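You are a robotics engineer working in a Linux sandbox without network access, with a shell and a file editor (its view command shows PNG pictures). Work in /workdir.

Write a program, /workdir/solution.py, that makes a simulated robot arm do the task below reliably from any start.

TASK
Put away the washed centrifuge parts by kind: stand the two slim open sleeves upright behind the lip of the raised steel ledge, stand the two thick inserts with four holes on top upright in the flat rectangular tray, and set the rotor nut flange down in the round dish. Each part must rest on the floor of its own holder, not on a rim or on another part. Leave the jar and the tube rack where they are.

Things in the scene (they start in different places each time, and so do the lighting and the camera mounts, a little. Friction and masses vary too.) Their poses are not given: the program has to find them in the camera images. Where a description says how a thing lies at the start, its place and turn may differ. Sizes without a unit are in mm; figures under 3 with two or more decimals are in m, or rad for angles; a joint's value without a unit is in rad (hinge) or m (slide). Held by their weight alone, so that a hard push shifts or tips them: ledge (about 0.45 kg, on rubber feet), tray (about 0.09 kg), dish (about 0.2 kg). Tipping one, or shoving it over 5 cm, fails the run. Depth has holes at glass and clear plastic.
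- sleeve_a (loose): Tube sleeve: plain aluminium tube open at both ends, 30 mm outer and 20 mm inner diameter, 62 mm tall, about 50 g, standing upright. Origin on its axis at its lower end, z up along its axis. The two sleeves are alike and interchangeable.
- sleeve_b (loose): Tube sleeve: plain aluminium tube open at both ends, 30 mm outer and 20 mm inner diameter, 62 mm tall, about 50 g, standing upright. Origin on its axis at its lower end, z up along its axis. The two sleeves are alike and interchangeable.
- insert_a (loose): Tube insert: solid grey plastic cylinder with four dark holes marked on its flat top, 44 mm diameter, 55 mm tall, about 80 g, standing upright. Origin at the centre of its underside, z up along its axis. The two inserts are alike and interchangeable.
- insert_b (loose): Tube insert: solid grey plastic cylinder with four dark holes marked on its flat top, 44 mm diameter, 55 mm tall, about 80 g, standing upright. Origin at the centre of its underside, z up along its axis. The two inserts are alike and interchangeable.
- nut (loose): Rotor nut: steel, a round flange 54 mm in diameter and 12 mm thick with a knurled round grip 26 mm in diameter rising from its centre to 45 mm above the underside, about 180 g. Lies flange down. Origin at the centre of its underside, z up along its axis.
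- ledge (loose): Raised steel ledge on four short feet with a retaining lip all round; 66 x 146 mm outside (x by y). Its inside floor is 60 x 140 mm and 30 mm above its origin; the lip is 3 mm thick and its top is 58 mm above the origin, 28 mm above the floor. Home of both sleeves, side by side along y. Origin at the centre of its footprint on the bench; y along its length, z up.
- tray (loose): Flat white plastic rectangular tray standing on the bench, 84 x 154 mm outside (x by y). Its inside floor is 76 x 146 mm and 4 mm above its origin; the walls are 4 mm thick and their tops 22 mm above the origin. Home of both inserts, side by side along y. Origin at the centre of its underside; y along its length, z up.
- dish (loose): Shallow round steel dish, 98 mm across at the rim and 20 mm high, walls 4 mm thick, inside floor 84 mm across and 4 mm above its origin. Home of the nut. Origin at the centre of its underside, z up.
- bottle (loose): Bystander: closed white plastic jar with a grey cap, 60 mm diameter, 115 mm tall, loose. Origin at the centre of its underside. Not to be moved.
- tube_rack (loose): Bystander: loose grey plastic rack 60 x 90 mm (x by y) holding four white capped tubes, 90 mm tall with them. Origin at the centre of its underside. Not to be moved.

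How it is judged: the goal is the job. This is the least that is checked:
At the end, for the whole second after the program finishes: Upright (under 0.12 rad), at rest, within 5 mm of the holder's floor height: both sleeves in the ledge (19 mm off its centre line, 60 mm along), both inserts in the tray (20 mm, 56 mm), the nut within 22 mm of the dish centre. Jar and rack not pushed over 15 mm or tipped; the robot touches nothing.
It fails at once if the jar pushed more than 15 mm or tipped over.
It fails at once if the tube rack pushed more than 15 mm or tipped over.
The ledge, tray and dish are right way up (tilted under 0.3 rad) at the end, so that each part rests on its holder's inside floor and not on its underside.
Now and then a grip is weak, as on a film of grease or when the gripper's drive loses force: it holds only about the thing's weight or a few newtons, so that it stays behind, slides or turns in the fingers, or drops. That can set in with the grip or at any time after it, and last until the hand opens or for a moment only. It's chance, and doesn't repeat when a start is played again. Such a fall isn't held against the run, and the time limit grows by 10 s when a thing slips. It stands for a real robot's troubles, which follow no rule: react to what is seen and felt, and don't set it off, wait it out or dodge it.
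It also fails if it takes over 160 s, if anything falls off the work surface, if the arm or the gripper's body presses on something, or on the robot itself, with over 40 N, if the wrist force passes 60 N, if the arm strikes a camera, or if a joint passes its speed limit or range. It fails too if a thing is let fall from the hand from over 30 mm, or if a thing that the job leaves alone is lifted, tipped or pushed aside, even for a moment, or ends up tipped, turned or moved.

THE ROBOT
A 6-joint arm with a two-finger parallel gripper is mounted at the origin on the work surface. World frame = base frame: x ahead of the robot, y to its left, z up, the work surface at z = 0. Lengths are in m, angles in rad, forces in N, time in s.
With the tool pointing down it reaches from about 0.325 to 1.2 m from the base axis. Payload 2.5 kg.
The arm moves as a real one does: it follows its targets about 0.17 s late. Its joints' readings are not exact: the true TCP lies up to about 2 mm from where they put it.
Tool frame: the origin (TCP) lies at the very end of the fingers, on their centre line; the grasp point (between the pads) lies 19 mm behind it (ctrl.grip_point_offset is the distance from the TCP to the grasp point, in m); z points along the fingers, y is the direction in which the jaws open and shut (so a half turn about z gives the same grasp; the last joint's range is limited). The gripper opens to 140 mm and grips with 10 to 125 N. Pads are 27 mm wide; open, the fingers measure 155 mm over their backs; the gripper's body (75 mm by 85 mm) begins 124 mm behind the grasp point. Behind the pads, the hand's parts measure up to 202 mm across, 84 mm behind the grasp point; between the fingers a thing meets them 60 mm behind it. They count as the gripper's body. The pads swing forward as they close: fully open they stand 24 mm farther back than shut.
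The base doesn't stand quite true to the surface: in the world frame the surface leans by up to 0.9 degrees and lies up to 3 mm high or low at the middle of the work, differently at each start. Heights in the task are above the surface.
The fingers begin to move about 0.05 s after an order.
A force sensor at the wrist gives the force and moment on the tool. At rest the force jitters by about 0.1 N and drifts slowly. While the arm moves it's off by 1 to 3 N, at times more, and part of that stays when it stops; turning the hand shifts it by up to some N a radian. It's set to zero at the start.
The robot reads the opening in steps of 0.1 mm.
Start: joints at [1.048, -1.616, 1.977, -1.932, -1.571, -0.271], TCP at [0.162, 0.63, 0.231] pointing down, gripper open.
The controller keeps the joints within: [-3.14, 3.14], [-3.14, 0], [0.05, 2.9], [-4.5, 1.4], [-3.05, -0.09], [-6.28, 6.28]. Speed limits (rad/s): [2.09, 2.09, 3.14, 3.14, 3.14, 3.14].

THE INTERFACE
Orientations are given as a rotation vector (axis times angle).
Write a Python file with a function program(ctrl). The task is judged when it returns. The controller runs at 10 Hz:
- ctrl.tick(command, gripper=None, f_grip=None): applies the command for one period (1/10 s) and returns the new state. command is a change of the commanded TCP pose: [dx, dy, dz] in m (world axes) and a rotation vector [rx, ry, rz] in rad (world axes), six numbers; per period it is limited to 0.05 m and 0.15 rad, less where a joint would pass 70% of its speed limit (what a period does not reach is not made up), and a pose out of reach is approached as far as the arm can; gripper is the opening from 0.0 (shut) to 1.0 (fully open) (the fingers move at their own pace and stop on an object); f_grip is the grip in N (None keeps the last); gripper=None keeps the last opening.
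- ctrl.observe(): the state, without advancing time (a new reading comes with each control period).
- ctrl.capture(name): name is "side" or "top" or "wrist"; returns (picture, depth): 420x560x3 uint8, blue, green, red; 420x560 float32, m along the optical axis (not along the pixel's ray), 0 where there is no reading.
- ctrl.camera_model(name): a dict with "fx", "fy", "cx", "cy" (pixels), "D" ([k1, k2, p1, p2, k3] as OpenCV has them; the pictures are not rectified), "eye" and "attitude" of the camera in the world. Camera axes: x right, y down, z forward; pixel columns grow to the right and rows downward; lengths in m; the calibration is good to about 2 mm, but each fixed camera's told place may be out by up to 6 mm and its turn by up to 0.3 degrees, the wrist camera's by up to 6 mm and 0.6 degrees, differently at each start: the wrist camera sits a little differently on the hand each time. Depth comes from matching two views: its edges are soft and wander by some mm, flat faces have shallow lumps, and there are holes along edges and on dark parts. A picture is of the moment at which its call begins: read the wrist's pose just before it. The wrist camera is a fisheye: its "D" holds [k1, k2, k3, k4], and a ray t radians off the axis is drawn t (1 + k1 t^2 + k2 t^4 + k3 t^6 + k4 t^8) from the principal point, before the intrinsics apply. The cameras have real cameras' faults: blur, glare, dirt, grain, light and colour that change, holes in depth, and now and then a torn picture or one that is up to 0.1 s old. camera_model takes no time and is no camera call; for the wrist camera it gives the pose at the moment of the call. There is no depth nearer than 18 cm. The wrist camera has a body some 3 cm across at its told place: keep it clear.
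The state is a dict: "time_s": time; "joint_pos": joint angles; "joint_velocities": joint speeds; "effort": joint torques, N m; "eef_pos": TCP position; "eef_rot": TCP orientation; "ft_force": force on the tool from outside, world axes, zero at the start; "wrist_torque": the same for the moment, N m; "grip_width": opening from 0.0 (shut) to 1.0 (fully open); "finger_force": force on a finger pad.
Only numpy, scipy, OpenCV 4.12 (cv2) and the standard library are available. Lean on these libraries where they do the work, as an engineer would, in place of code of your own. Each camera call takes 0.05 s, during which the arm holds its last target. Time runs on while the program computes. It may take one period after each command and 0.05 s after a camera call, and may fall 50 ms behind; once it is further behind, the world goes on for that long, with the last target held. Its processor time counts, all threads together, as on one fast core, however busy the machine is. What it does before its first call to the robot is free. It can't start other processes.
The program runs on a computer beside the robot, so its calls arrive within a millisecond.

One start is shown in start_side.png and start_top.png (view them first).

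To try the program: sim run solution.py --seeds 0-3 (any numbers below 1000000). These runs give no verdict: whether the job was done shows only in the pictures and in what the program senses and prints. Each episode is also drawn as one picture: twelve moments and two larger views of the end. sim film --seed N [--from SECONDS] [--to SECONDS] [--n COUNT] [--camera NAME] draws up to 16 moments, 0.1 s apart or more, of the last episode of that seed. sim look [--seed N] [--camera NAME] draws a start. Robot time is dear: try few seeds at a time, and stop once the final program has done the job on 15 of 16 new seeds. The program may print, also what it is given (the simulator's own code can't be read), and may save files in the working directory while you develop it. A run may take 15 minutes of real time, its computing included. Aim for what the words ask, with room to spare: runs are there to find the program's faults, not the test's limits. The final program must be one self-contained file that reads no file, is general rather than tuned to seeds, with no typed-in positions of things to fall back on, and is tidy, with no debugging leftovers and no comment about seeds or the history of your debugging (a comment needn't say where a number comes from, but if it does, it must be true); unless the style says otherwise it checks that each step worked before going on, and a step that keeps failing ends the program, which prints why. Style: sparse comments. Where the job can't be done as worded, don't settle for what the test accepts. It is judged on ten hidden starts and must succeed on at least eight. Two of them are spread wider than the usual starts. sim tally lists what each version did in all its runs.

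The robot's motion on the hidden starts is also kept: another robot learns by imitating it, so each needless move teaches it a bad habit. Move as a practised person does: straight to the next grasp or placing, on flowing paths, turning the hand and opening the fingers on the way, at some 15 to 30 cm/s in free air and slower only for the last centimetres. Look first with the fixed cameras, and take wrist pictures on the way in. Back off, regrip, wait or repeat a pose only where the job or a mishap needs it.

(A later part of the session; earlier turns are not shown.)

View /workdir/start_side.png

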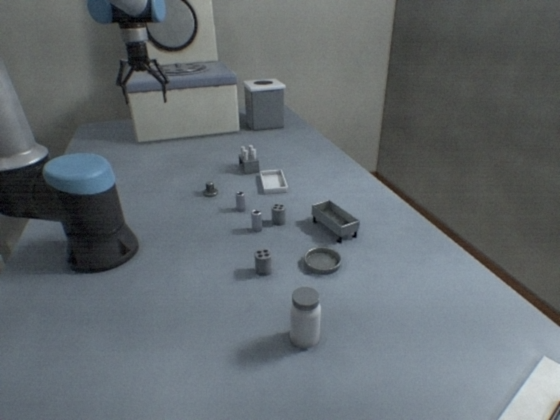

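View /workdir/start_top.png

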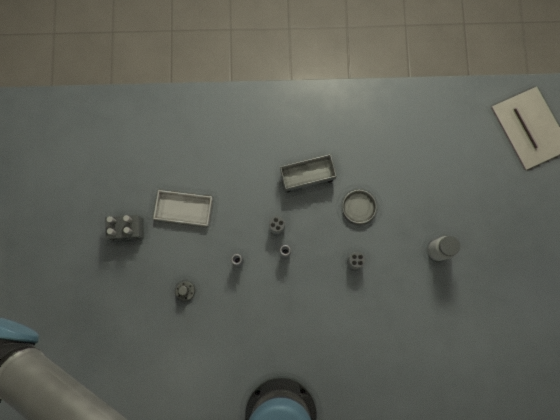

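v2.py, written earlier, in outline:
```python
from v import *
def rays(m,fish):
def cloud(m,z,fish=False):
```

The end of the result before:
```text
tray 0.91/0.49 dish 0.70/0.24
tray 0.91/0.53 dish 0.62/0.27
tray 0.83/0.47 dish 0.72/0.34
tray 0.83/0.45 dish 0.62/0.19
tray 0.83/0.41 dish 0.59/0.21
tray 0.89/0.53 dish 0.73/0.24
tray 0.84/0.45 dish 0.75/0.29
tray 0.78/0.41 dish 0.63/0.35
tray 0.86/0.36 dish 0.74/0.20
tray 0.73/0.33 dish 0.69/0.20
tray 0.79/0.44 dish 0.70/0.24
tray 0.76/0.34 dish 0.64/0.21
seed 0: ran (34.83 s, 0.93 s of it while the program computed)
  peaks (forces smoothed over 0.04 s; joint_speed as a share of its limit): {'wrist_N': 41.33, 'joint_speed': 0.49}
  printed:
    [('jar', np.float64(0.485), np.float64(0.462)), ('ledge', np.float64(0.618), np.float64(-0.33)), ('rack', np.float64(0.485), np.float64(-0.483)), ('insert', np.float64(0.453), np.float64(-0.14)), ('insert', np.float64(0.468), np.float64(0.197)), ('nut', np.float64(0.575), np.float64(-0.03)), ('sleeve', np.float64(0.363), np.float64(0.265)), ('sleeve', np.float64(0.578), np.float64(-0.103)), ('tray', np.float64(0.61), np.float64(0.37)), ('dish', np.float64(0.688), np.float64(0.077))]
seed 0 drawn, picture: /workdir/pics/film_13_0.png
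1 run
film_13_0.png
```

```bash
cd /workdir; cat > v3.py <<'E'
from v2 import *
out,c,log,pics=pickle.load(open('ex1.pkl','rb'))
if __name__=='__main__':
  print([(i,p[0]) for i,p in enumerate(pics)])
  for i,(q,s) in enumerate(log):
    if i<32 or 125<i<175 or 238<i<285: print(i,round(s['time_s'],2),(q*1e3).round(1)[:3],((s['eef_pos']-q[:3])*1e3).round(1),s['ft_force'].round(1),round(s['grip_width']*140,1),round(s['finger_force'],1))
  ims=[]
  for tag,s,m,im,z in pics:
    if tag in('mov','side','start'): continue
    P=cloud(m,z,True); h=P[...,2]-P[...,:2]@c[:2]-c[2]
    col=cv2.applyColorMap(np.clip((h+.01)/.08*255,0,255).astype('u1'),cv2.COLORMAP_TURBO); col[z==0]=0
    ims+=[im,col]
  cv2.imwrite('a.png',mont(ims[:16],4));cv2.imwrite('b.png',mont(ims[16:],4))
E
python3 v3.py
```

View /workdir/a.png

View /workdir/b.png

View /workdir/pics/film_13_0.png

```text
[(0, 'start'), (1, 'mov'), (2, 'mov'), (3, 'mov'), (4, 'mov'), (5, 'mov'), (6, 'ins'), (7, 'ins'), (8, 'side'), (9, 'ins'), (10, 'side'), (11, 'ins'), (12, 'mov'), (13, 'mov'), (14, 'mov'), (15, 'mov'), (16, 'sle'), (17, 'sle'), (18, 'held'), (19, 'held'), (20, 'mov'), (21, 'mov'), (22, 'mov'), (23, 'dish'), (24, 'mov'), (25, 'mov'), (26, 'mov'), (27, 'tray'), (28, 'mov'), (29, 'mov'), (30, 'mov'), (31, 'ledge'), (32, 'ledge'), (33, 'ledge'), (34, 'ledge'), (35, 'nut'), (36, 'side')]
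0 1.23 [163.4 627.5 231.1] [-1.3  1.8  0.1] [-0.1  0.2 -0.1] 139.9 0.0
1 1.33 [167.5 621.7 230.6] [-4.3  6.2  0.5] [-0.9  0.6 -0.1] 139.9 0.0
2 1.43 [174.1 612.3 230. ] [-8.  11.4  0.8] [-0.  -0.  -0.3] 139.9 0.0
3 1.53 [182.9 599.9 229.1] [-11.7  16.7   1.2] [-0.8  1.1 -0.3] 139.9 0.0
4 1.63 [193.7 584.6 228. ] [-15.1  21.6   1.6] [0.2 0.6 1.1] 139.9 0.0
5 1.78 [206.3 566.8 226.7] [-15.5  22.3   1.7] [-1.5  1.1 -0.5] 139.9 0.0
6 1.88 [220.4 546.9 225.2] [-19.7  28.5   2.2] [ 0.8  0.3 -0.3] 139.9 0.0
7 1.98 [235.8 525.1 223.7] [-22.6  32.9   2.5] [ 0.5 -0.3  0.3] 139.9 0.0
8 2.08 [252.2 501.9 222. ] [-24.7  36.2   2.8] [ 0.6 -0.1 -0.1] 139.9 0.0
9 2.18 [269.5 477.4 220.2] [-26.2  38.6   3. ] [-0.1  0.1 -0.7] 139.9 0.0
10 2.33 [287.4 452.2 218.4] [-23.   33.8   2.6] [1.8 1.5 0.4] 139.9 0.0
11 2.43 [305.6 426.5 216.5] [-26.5  39.    3. ] [ 2.3 -0.  -1.4] 139.9 0.0
12 2.53 [323.9 400.6 214.7] [-28.1  41.5   3.2] [-0.8 -1.3  0.3] 139.9 0.0
13 2.63 [342.1 374.8 212.8] [-28.5  42.3   3.2] [ 2.4 -1.6 -0.1] 139.9 0.0
14 2.73 [359.9 349.6 211. ] [-28.3  42.2   3.2] [ 3.9 -0.4 -2. ] 139.9 0.0
15 2.88 [377.2 325.2 209.2] [-22.9  34.1   2.5] [ 2.8 -3.   0.3] 139.9 0.0
16 2.98 [393.7 301.9 207.5] [-25.   36.9   2.7] [ 3.  -3.4  0.7] 139.9 0.0
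17 3.08 [409.  280.1 206. ] [-24.8  36.8   2.7] [ 4.3 -0.7  1.1] 139.9 0.0
18 3.18 [423.1 260.2 204.5] [-23.5  34.9   2.5] [ 3.4 -3.6 -0.7] 139.9 0.0
19 3.28 [435.7 242.4 203.2] [-21.5  32.    2.3] [ 4.5 -3.9 -0.2] 139.9 0.0
20 3.43 [446.5 227.1 202.1] [-15.5  22.8   1.6] [ 3.4 -3.3  1.2] 139.9 0.0
21 3.53 [455.4 214.7 201.2] [-14.9  21.8   1.6] [ 4.6 -3.7 -1.4] 139.9 0.0
22 3.63 [461.9 205.4 200.6] [-12.5  18.3   1.3] [ 3.  -4.3 -1.6] 139.9 0.0
23 3.73 [466.1 199.5 200.1] [-9.2 13.4  1. ] [ 3.9 -4.6  0.1] 139.9 0.0
24 3.83 [467.5 197.5 200. ] [-5.2  7.6  0.6] [ 4.7 -4.8  0.3] 139.9 0.0
25 3.98 [467.5 197.5 200. ] [-1.3  1.9  0.1] [ 3.5 -4.3  0.2] 139.9 0.0
26 4.08 [467.5 197.5 200. ] [-0.5  0.7  0. ] [ 3.8 -4.4  0. ] 139.9 0.0
27 4.18 [467.5 197.5 200. ] [-0.2  0.2  0. ] [ 3.8 -4.3 -0.1] 139.9 0.0
28 4.33 [467.5 197.5 196.6] [0.  0.1 3.1] [ 3.7 -4.1 -0.1] 130.2 0.0
29 4.43 [467.5 197.5 187.5] [0.2 0.  9.8] [ 3.4 -4.   0.3] 105.1 0.0
30 4.53 [467.5 197.5 174.7] [ 0.3  0.  16.4] [ 4.1 -3.5  0. ] 80.1 0.0
31 4.63 [467.5 197.5 160. ] [ 0.3  0.  21. ] [ 4.4 -4.   0.3] 70.0 0.0
126 14.63 [ 577.5 -102.5  102.8] [ 0.2 -0.1 15. ] [ 3.8 -4.6  0.1] 56.0 0.0
127 14.73 [ 577.5 -102.5   90.5] [ 0.2 -0.1 18. ] [ 3.4 -4.6  0.6] 56.0 0.0
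128 14.83 [ 577.5 -102.5   77.5] [ 0.3 -0.1 20.1] [ 2.9 -3.9 -0.4] 56.0 0.0
129 14.93 [ 577.5 -102.5   64.5] [ 0.2 -0.1 20.8] [ 3.6 -4.6 -0.2] 56.0 0.0
130 15.03 [ 577.5 -102.5   52.2] [ 0.2 -0.1 20.5] [ 3.5 -4.5 -0.1] 56.0 0.0
131 15.13 [ 577.5 -102.5   41.4] [ 0.2 -0.1 19. ] [ 2.3 -3.7 -0.2] 56.0 0.0
132 15.23 [ 577.5 -102.5   32.8] [ 0.1 -0.1 16.2] [ 4.1 -3.8 -0.8] 56.0 0.0
133 15.33 [ 577.5 -102.5   27.1] [ 0.  -0.  12.3] [ 3.1 -3.9 -1.2] 56.0 0.0
134 15.43 [ 577.5 -102.5   25. ] [-0.1  0.   7.1] [ 4.  -4.3 -0.6] 56.0 0.0
135 15.53 [ 577.5 -102.5   25. ] [-0.1  0.   2.8] [ 3.5 -4.4 -0.5] 56.0 0.0
136 15.63 [ 577.5 -102.5   25. ] [-0.1  0.   1. ] [ 4.  -4.3 -0.1] 56.0 0.0
137 15.73 [ 577.5 -102.5   25. ] [-0.   0.   0.4] [ 4.1 -4.1  0. ] 56.0 0.0
138 15.88 [ 577.5 -102.5   25. ] [0.  0.  0.1] [ 4.  -4.2 -0.2] 46.0 0.0
139 15.98 [ 577.5 -102.5   25. ] [ 0.2 -0.1  0.2] [ 4.  -3.9  2.1] 28.2 29.3
140 16.08 [ 577.5 -102.5   25. ] [ 0.2 -0.1  0.2] [ 3.7 -4.1  3.1] 28.2 29.4
141 16.18 [ 577.5 -102.5   25. ] [ 0.2 -0.1  0.2] [ 3.6 -4.   3.2] 28.2 29.4
142 16.28 [ 577.5 -102.5   25. ] [ 0.2 -0.1  0.2] [ 3.5 -3.9  3.1] 28.2 29.4
143 16.38 [ 577.5 -102.5   25. ] [ 0.2 -0.1  0.2] [ 3.6 -4.   3.3] 28.2 29.4
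144 16.48 [ 577.5 -102.5   25. ] [ 0.2 -0.1  0.2] [ 3.7 -4.1  3.2] 28.2 29.4
145 16.58 [ 577.5 -102.5   25. ] [ 0.2 -0.1  0.2] [ 3.6 -4.   3.3] 28.2 29.4
146 16.68 [ 577.5 -102.5   25. ] [ 0.2 -0.1  0.2] [ 3.6 -3.9  3.1] 28.2 29.4
147 16.78 [ 577.5 -102.5   25. ] [ 0.2 -0.1  0.2] [ 3.6 -4.   3.3] 28.2 29.4
148 16.93 [ 577.5 -102.5   28.5] [ 0.  -0.  -3.1] [ 4.  -4.3 -1. ] 28.2 29.3
149 17.03 [ 577.5 -102.5   38. ] [ -0.2   0.1 -10.3] [ 3.5 -4.4 -0.6] 28.2 29.3
150 17.13 [ 577.5 -102.5   52. ] [ -0.2   0.1 -17.9] [ 3.7 -3.8 -0.3] 28.2 29.3
151 17.23 [ 577.5 -102.5   69. ] [ -0.1   0.  -24. ] [ 4.1 -4.7 -1.4] 28.2 29.3
152 17.33 [ 577.5 -102.5   87.5] [  0.1  -0.  -28. ] [ 3.8 -4.2 -1.5] 28.2 29.3
153 17.43 [ 577.5 -102.5  106. ] [  0.2  -0.1 -29.7] [ 3.3 -4.5 -2.1] 28.2 29.3
154 17.53 [ 577.5 -102.5  123. ] [  0.4  -0.2 -28.9] [ 4.3 -3.2 -2.5] 28.2 29.3
155 17.63 [ 577.5 -102.5  137. ] [  0.4  -0.2 -25.7] [ 4.  -2.9 -1.1] 28.2 29.3
156 17.73 [ 577.5 -102.5  146.5] [  0.4  -0.2 -20. ] [ 3.1 -3.7 -0.2] 28.2 29.3
157 17.83 [ 577.5 -102.5  150. ] [  0.4  -0.2 -11.8] [ 4.  -3.8  0.5] 28.2 29.3
158 17.93 [ 577.5 -102.5  150. ] [ 0.3 -0.1 -4.8] [ 3.6 -3.7  0.5] 28.2 29.3
159 18.03 [ 577.5 -102.5  150. ] [ 0.2 -0.1 -1.7] [ 3.6 -4.2 -0.2] 28.2 29.3
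160 18.13 [ 577.5 -102.5  150. ] [ 0.1 -0.  -0.6] [ 3.6 -4.2 -0.4] 28.2 29.3
161 18.28 [ 578.3 -101.2  150. ] [-0.7 -1.1 -0.2] [ 3.9 -4.3 -0.7] 28.2 29.3
162 18.38 [580.6 -97.5 150. ] [-2.4 -3.9 -0.1] [ 4.  -4.3 -0.2] 28.2 29.3
163 18.48 [584.2 -91.6 150. ] [-4.5 -7.2 -0.1] [ 3.5 -5.  -1. ] 28.2 29.3
164 18.58 [588.9 -83.8 150. ] [ -6.4 -10.5  -0.1] [ 3.1 -4.2 -0.2] 28.2 29.3
165 18.68 [594.7 -74.4 150. ] [ -8.2 -13.4  -0. ] [ 3.2 -4.3 -0.9] 28.2 29.3
166 18.78 [601.3 -63.6 150. ] [ -9.7 -16.   -0. ] [ 3.5 -4.3  0.2] 28.2 29.3
167 18.88 [608.5 -51.8 150. ] [-10.9 -18.1  -0. ] [ 3.9 -3.6 -0.4] 28.2 29.3
168 19.03 [616.2 -39.1 150. ] [-10.  -16.6  -0. ] [ 3.  -4.5 -0.4] 28.2 29.3
169 19.13 [624.3 -26.  150. ] [-11.9 -19.7  -0. ] [ 2.7 -5.5 -0.4] 28.2 29.3
170 19.23 [632.5 -12.5 150. ] [-12.8 -21.4  -0. ] [ 2.3 -4.1 -0.3] 28.2 29.3
171 19.33 [640.7   1.  150. ] [-13.2 -22.    0. ] [ 3.1 -5.  -1.9] 28.2 29.3
172 19.43 [648.8  14.1 150. ] [-13.2 -22.    0. ] [ 3.2 -4.  -0.7] 28.2 29.3
173 19.53 [656.5  26.8 150. ] [-12.8 -21.5   0. ] [ 3.  -4.6 -0.7] 28.2 29.3
174 19.63 [663.7  38.6 150. ] [-12.2 -20.5   0. ] [ 3.2 -3.3 -0.5] 28.2 29.3
239 26.68 [ 617.5 -330.    70. ] [-0.2  7.3  7.4] [ 3.4 -3.6 -0.9] 28.2 29.3
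240 26.78 [ 617.5 -330.    70. ] [-0.2  7.3  2.9] [ 3.4 -4.6 -1. ] 28.2 29.3
241 26.88 [ 617.5 -330.    70. ] [-0.2  7.3  1. ] [ 3.5 -4.1 -0.8] 28.2 29.3
242 26.98 [ 617.5 -330.    70. ] [-0.2  7.3  0.3] [ 3.5 -4.4 -0.6] 28.2 29.3
243 27.13 [ 617.5 -330.    68.5] [-0.1  7.2  1.4] [ 3.8 -4.2 -0.4] 28.2 29.3
244 27.23 [ 617.5 -330.    67. ] [-0.1  7.2  2.1] [ 3.8 -4.1 -0.7] 28.2 29.3
245 27.33 [ 617.5 -330.    65.5] [-0.1  7.2  2.3] [ 3.9 -3.9 -0.8] 28.2 29.3
246 27.43 [ 617.5 -330.    64. ] [-0.1  7.2  2.4] [ 3.8 -4.3 -0.4] 28.2 29.3
247 27.53 [ 617.5 -330.    62.5] [-0.1  7.3  2.4] [ 4.  -4.1 -0.3] 28.2 29.3
248 27.63 [ 617.5 -330.    61. ] [-0.1  7.2  2.4] [ 3.6 -4.  -0.1] 28.2 29.3
249 27.73 [ 617.5 -330.    59.5] [-0.1  7.2  2.4] [ 3.7 -4.2 -0.6] 28.2 29.3
250 27.83 [ 617.5 -330.    58. ] [-0.1  7.2  2.4] [ 3.5 -3.9 -0.5] 28.2 29.3
251 27.93 [ 617.5 -330.    56.5] [-0.1  7.2  2.4] [ 3.4 -4.6 -0.5] 28.2 29.3
252 28.03 [ 617.5 -330.    55. ] [-0.1  7.2  2.4] [ 3.9 -4.  -0.2] 28.2 29.3
253 28.13 [ 617.5 -330.    53.5] [-0.1  7.2  2.4] [ 3.7 -3.8 -0.4] 28.2 29.3
254 28.23 [ 617.5 -330.    52. ] [-0.1  7.3  2.4] [ 3.4 -4.1 -0.7] 28.2 29.3
255 28.33 [ 617.5 -330.    50.5] [0.4 6.8 3.1] [ 0.8 -1.5 19.8] 28.2 31.0
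256 28.43 [ 617.5 -330.    50.5] [1.1 6.2 2.9] [-1.3 -0.1 33.1] 28.2 32.2
257 28.53 [ 617.5 -330.    50.5] [1.5 5.8 2.8] [-1.7  0.5 37.6] 28.2 32.7
258 28.63 [ 617.5 -330.    50.5] [1.7 5.7 2.8] [-1.9  0.8 39. ] 28.2 32.8
259 28.73 [ 617.5 -330.    50.5] [1.7 5.7 2.8] [-2.4  1.3 40. ] 28.2 32.9
260 28.83 [ 617.5 -330.    50.5] [1.7 5.7 2.8] [-2.4  1.4 40.2] 28.2 32.9
261 28.93 [ 617.5 -330.    50.5] [1.7 5.7 2.8] [-2.5  1.4 40.3] 28.2 32.9
262 29.03 [ 617.5 -330.    50.5] [1.7 5.7 2.8] [-2.6  1.4 40.5] 28.2 32.9
263 29.13 [ 617.5 -330.    50.5] [1.7 5.7 2.8] [-2.7  1.4 40.5] 28.2 32.9
264 29.28 [ 617.5 -330.    50.5] [1.  6.3 1.6] [ 2.7 -4.3 -0.7] 38.2 0.0
265 29.38 [ 617.5 -330.    50.5] [-0.   7.2  0.2] [ 3.7 -4.3 -0.1] 49.0 0.0
266 29.48 [ 617.5 -330.    50.5] [-0.1  7.2  0. ] [ 3.8 -4.1  0.1] 49.0 0.0
267 29.58 [ 617.5 -330.    50.5] [-0.1  7.2  0. ] [ 3.7 -4.1  0. ] 49.0 0.0
268 29.68 [ 617.5 -330.    50.5] [-0.1  7.2  0. ] [ 3.8 -4.1 -0. ] 49.0 0.0
269 29.78 [ 617.5 -330.    50.5] [-0.1  7.2 -0. ] [ 3.7 -4.1 -0. ] 49.0 0.0
270 29.88 [ 617.5 -330.    53.6] [-0.1  7.3 -2.8] [ 3.8 -4.2 -0.4] 49.0 0.0
271 29.98 [ 617.5 -330.    61.9] [-0.2  7.3 -9. ] [ 4.1 -3.7 -0.9] 49.0 0.0
272 30.08 [ 617.5 -330.    74.2] [ -0.2   7.3 -15.6] [ 3.8 -4.2 -0.6] 49.0 0.0
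273 30.18 [ 617.5 -330.    89. ] [ -0.2   7.3 -21. ] [ 4.1 -4.9  0.4] 49.0 0.0
274 30.28 [ 617.5 -330.   105.3] [ -0.1   7.2 -24.5] [ 4.7 -4.1 -0.4] 49.0 0.0
275 30.38 [ 617.5 -330.   121.5] [  0.    7.1 -26. ] [ 4.6 -3.6 -0.6] 49.0 0.0
276 30.48 [ 617.5 -330.   136.3] [  0.1   7.  -25.3] [ 3.5 -4.1  0.1] 49.0 0.0
277 30.58 [ 617.5 -330.   148.6] [  0.2   7.  -22.4] [ 4.4 -5.2 -0.1] 49.0 0.0
278 30.68 [ 617.5 -330.   156.9] [  0.2   7.  -17.4] [ 3.1 -4.5  1.1] 49.0 0.0
279 30.78 [ 617.5 -330.   160. ] [  0.2   7.  -10.2] [ 3.3 -3.2  0.4] 49.0 0.0
280 30.88 [ 617.5 -330.   160. ] [ 0.2  7.  -4.1] [ 3.6 -4.1  0.6] 49.0 0.0
281 30.98 [ 617.5 -330.   160. ] [ 0.1  7.1 -1.4] [ 3.6 -4.2  0.4] 49.0 0.0
282 31.08 [ 617.5 -330.   160. ] [-0.   7.2 -0.5] [ 3.8 -4.3  0.1] 49.0 0.0
283 31.23 [ 617.2 -327.8  159.8] [0.3 5.3 0.1] [ 4.1 -4.1 -0.1] 39.1 0.0
284 31.33 [ 616.3 -321.6  159.2] [0.9 0.6 0.6] [ 3.8 -4.6  0.3] 14.2 0.0
```

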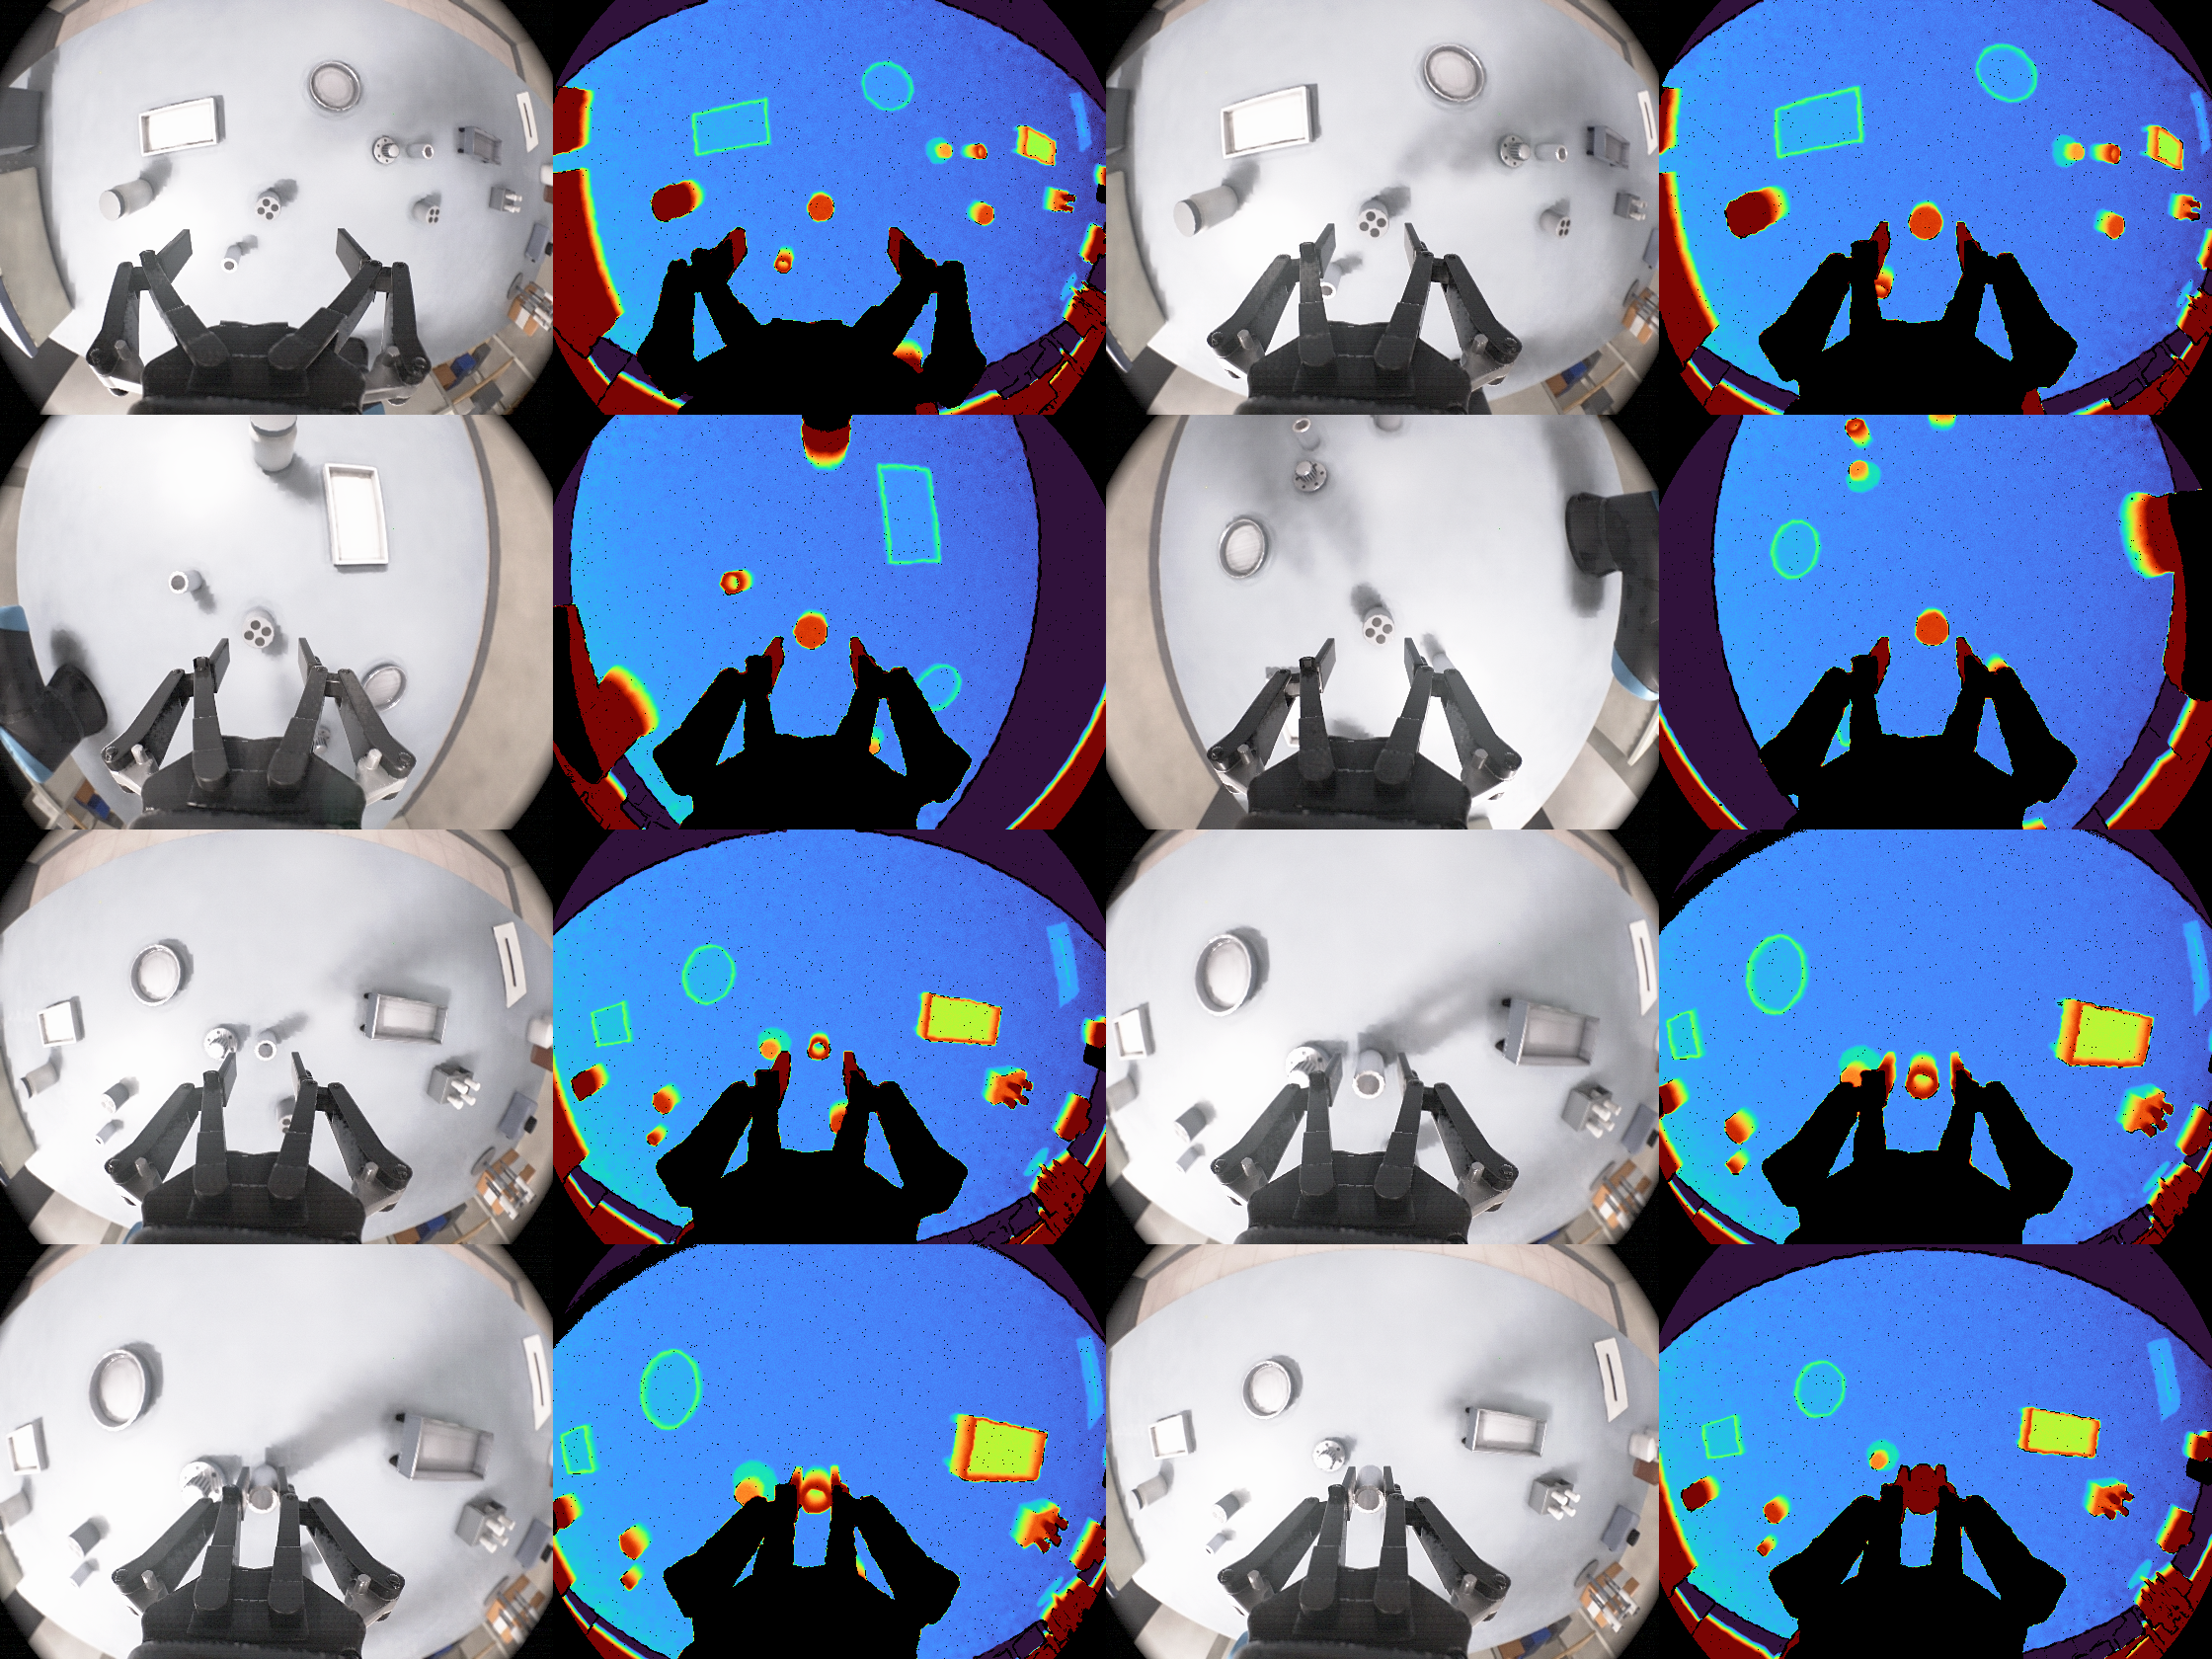

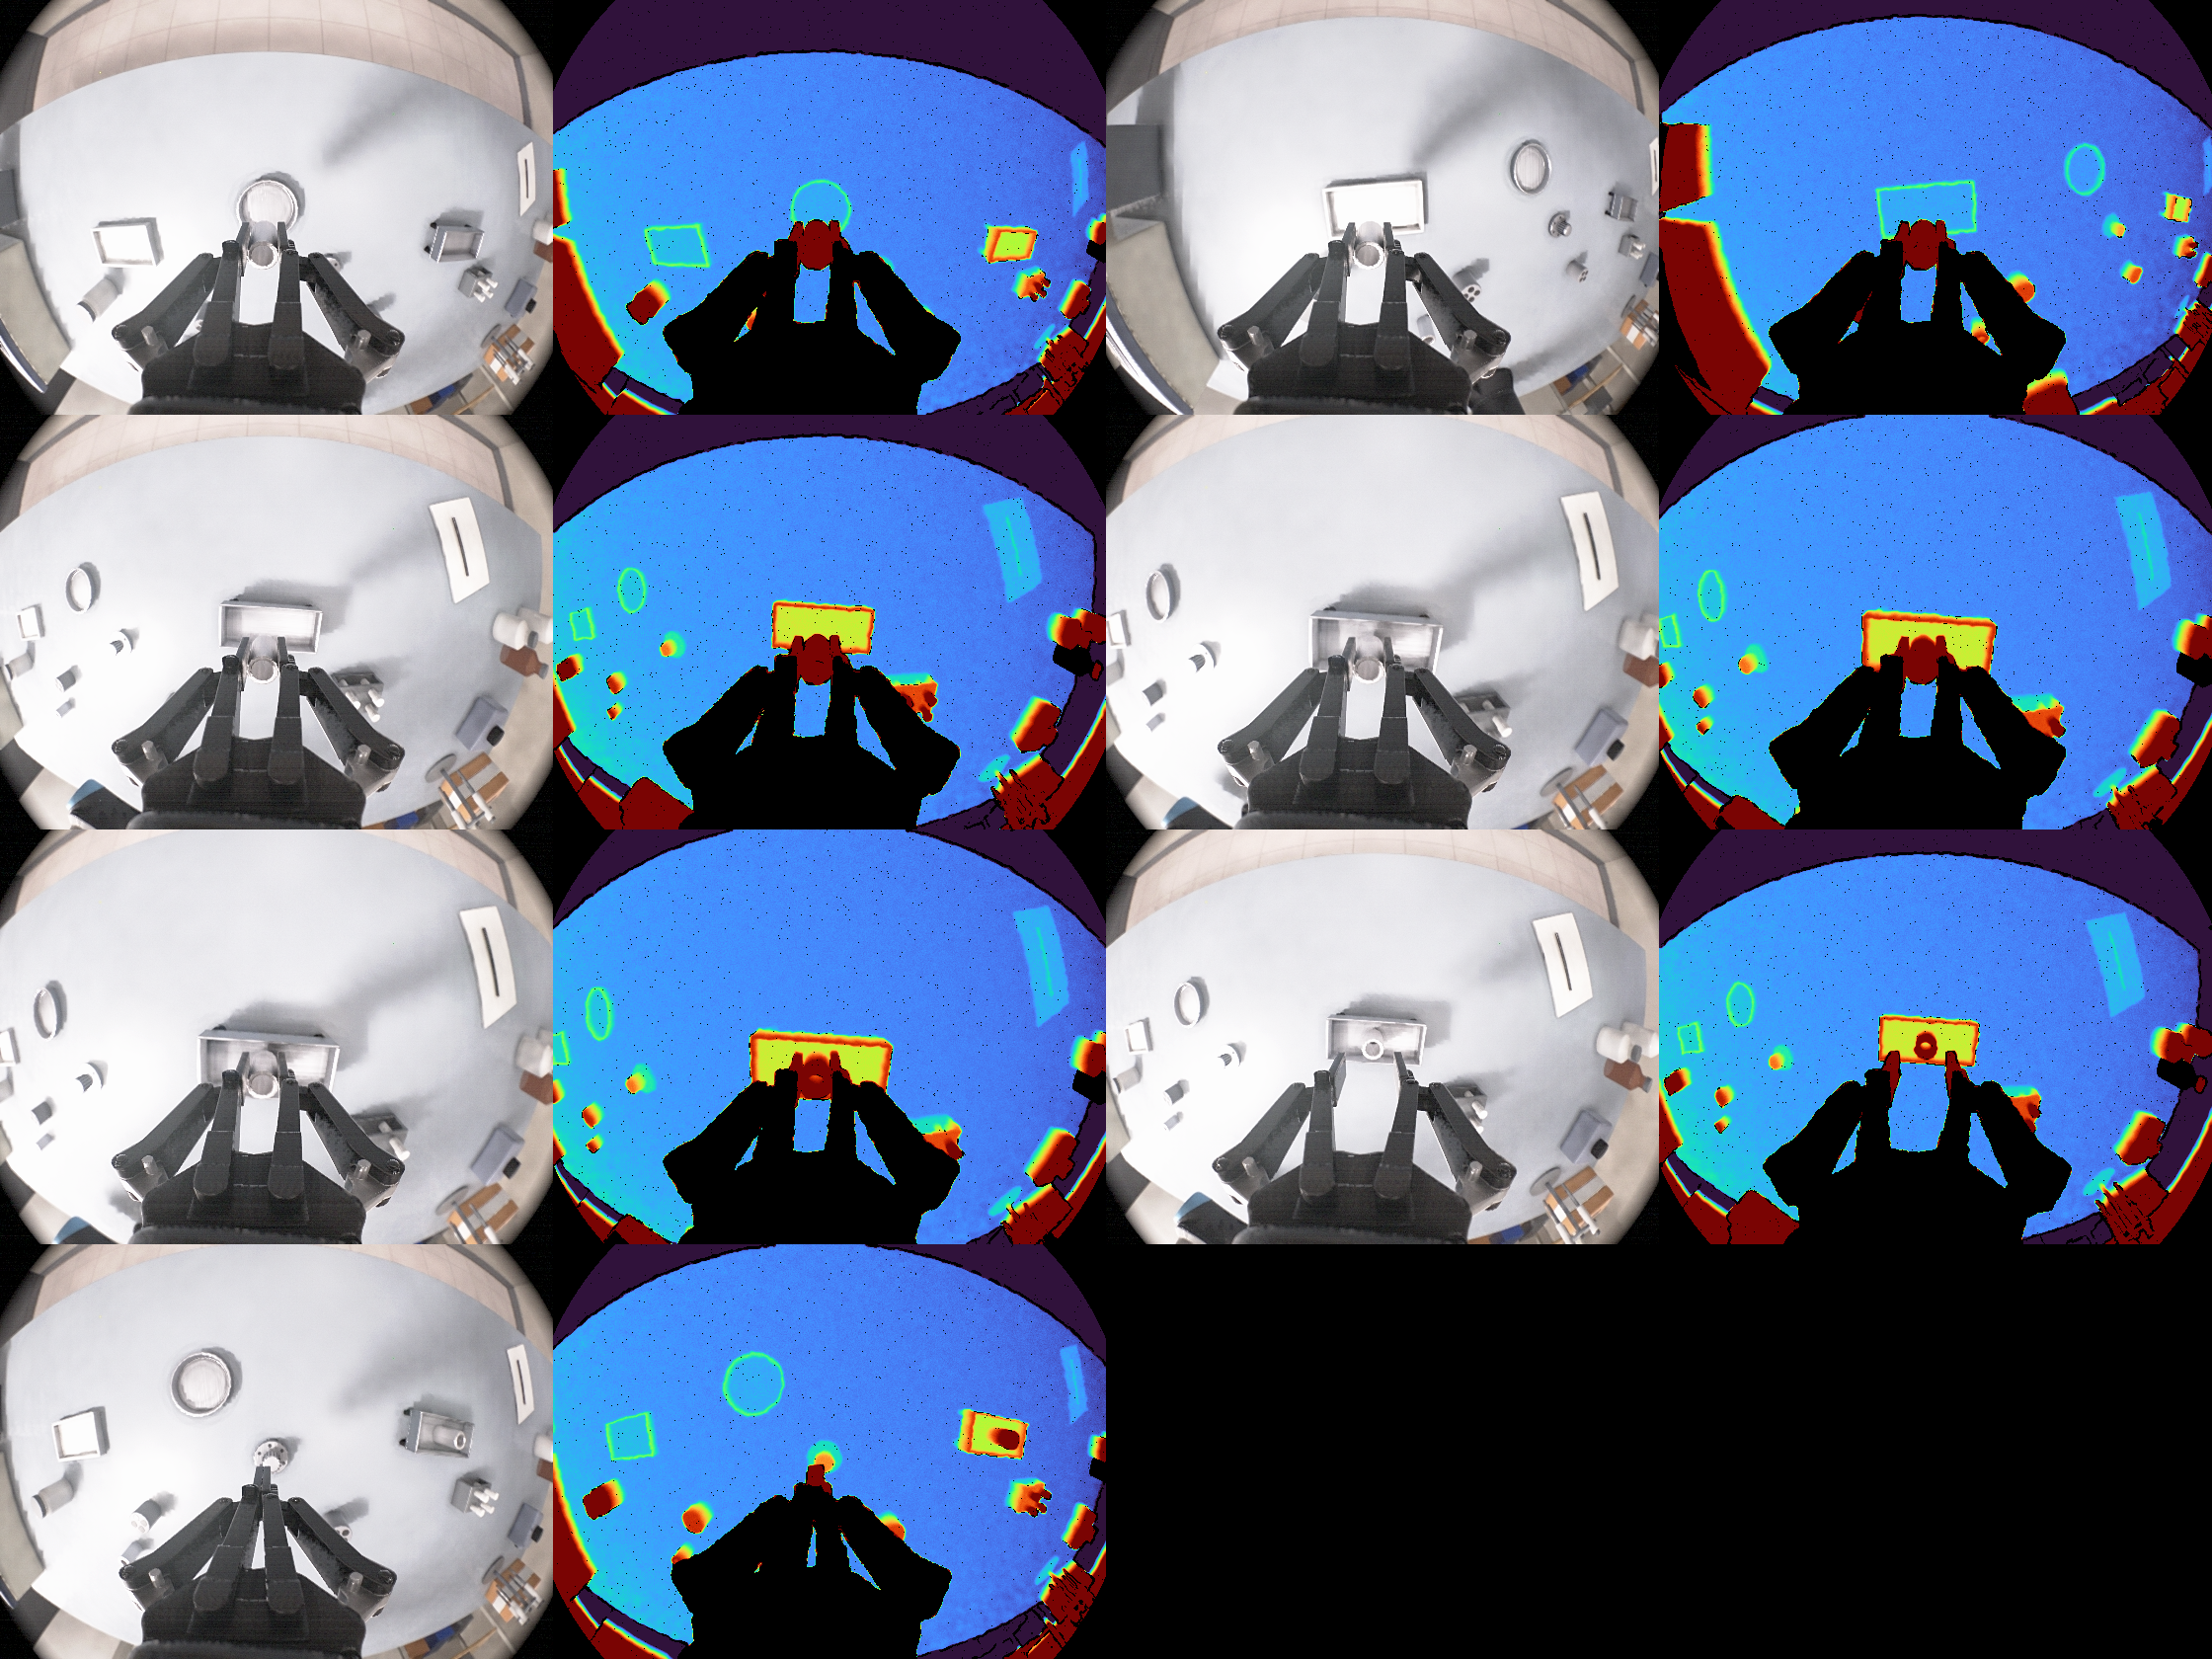

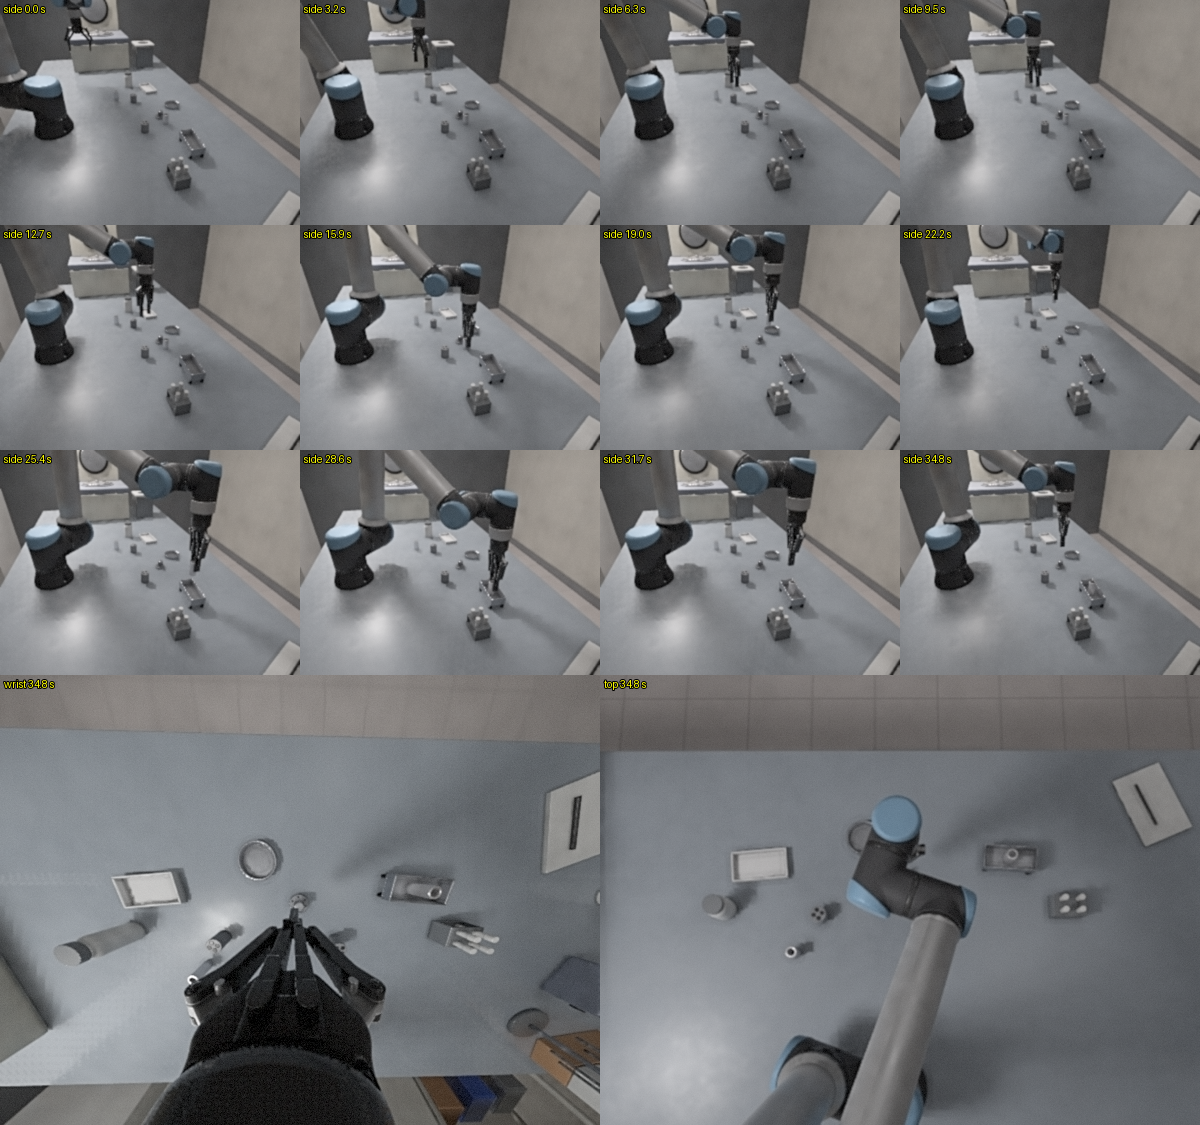

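```bash
cd /workdir; cat > v4.py <<'E'
from v2 import *
ims=[]
for d in D[:8]:
    m,im,z=d['wrist'][0]; s=d['s']; Rt=R.from_rotvec(s['eef_rot'])
    K=np.array([[m['fx'],0,m['cx']],[0,m['fy'],m['cy']],[0,0,1]])
    pts=np.array([[x,y,-.024] for x in(.0135,-.0135) for y in(-.0775,-.07,.07,.0775)])
    pc=R.from_rotvec(m['attitude']).inv().apply(Rt.apply(pts)+s['eef_pos']-m['eye'])
    u=cv2.fisheye.projectPoints(pc[None],np.zeros(3),np.zeros(3),K,m['D'])[0][0]
    col=cv2.applyColorMap(np.clip((z-.17)/.06*255,0,255).astype('u1'),cv2.COLORMAP_TURBO); col[z==0]=0
    row=[]
    for a in (im,col):
        b=cv2.resize(a,None,fx=5,fy=5,interpolation=cv2.INTER_NEAREST)
        for p in u: cv2.circle(b,tuple((p*5+2).astype(int)),2,(0,255,0),-1)
        row+=[b[1075:1400,775:1025],b[1075:1400,1650:1900]]
    ims.append(np.hstack(row))
cv2.imwrite('a.png',mont(ims,2))
E
python3 v4.py
```

View /workdir/a.png

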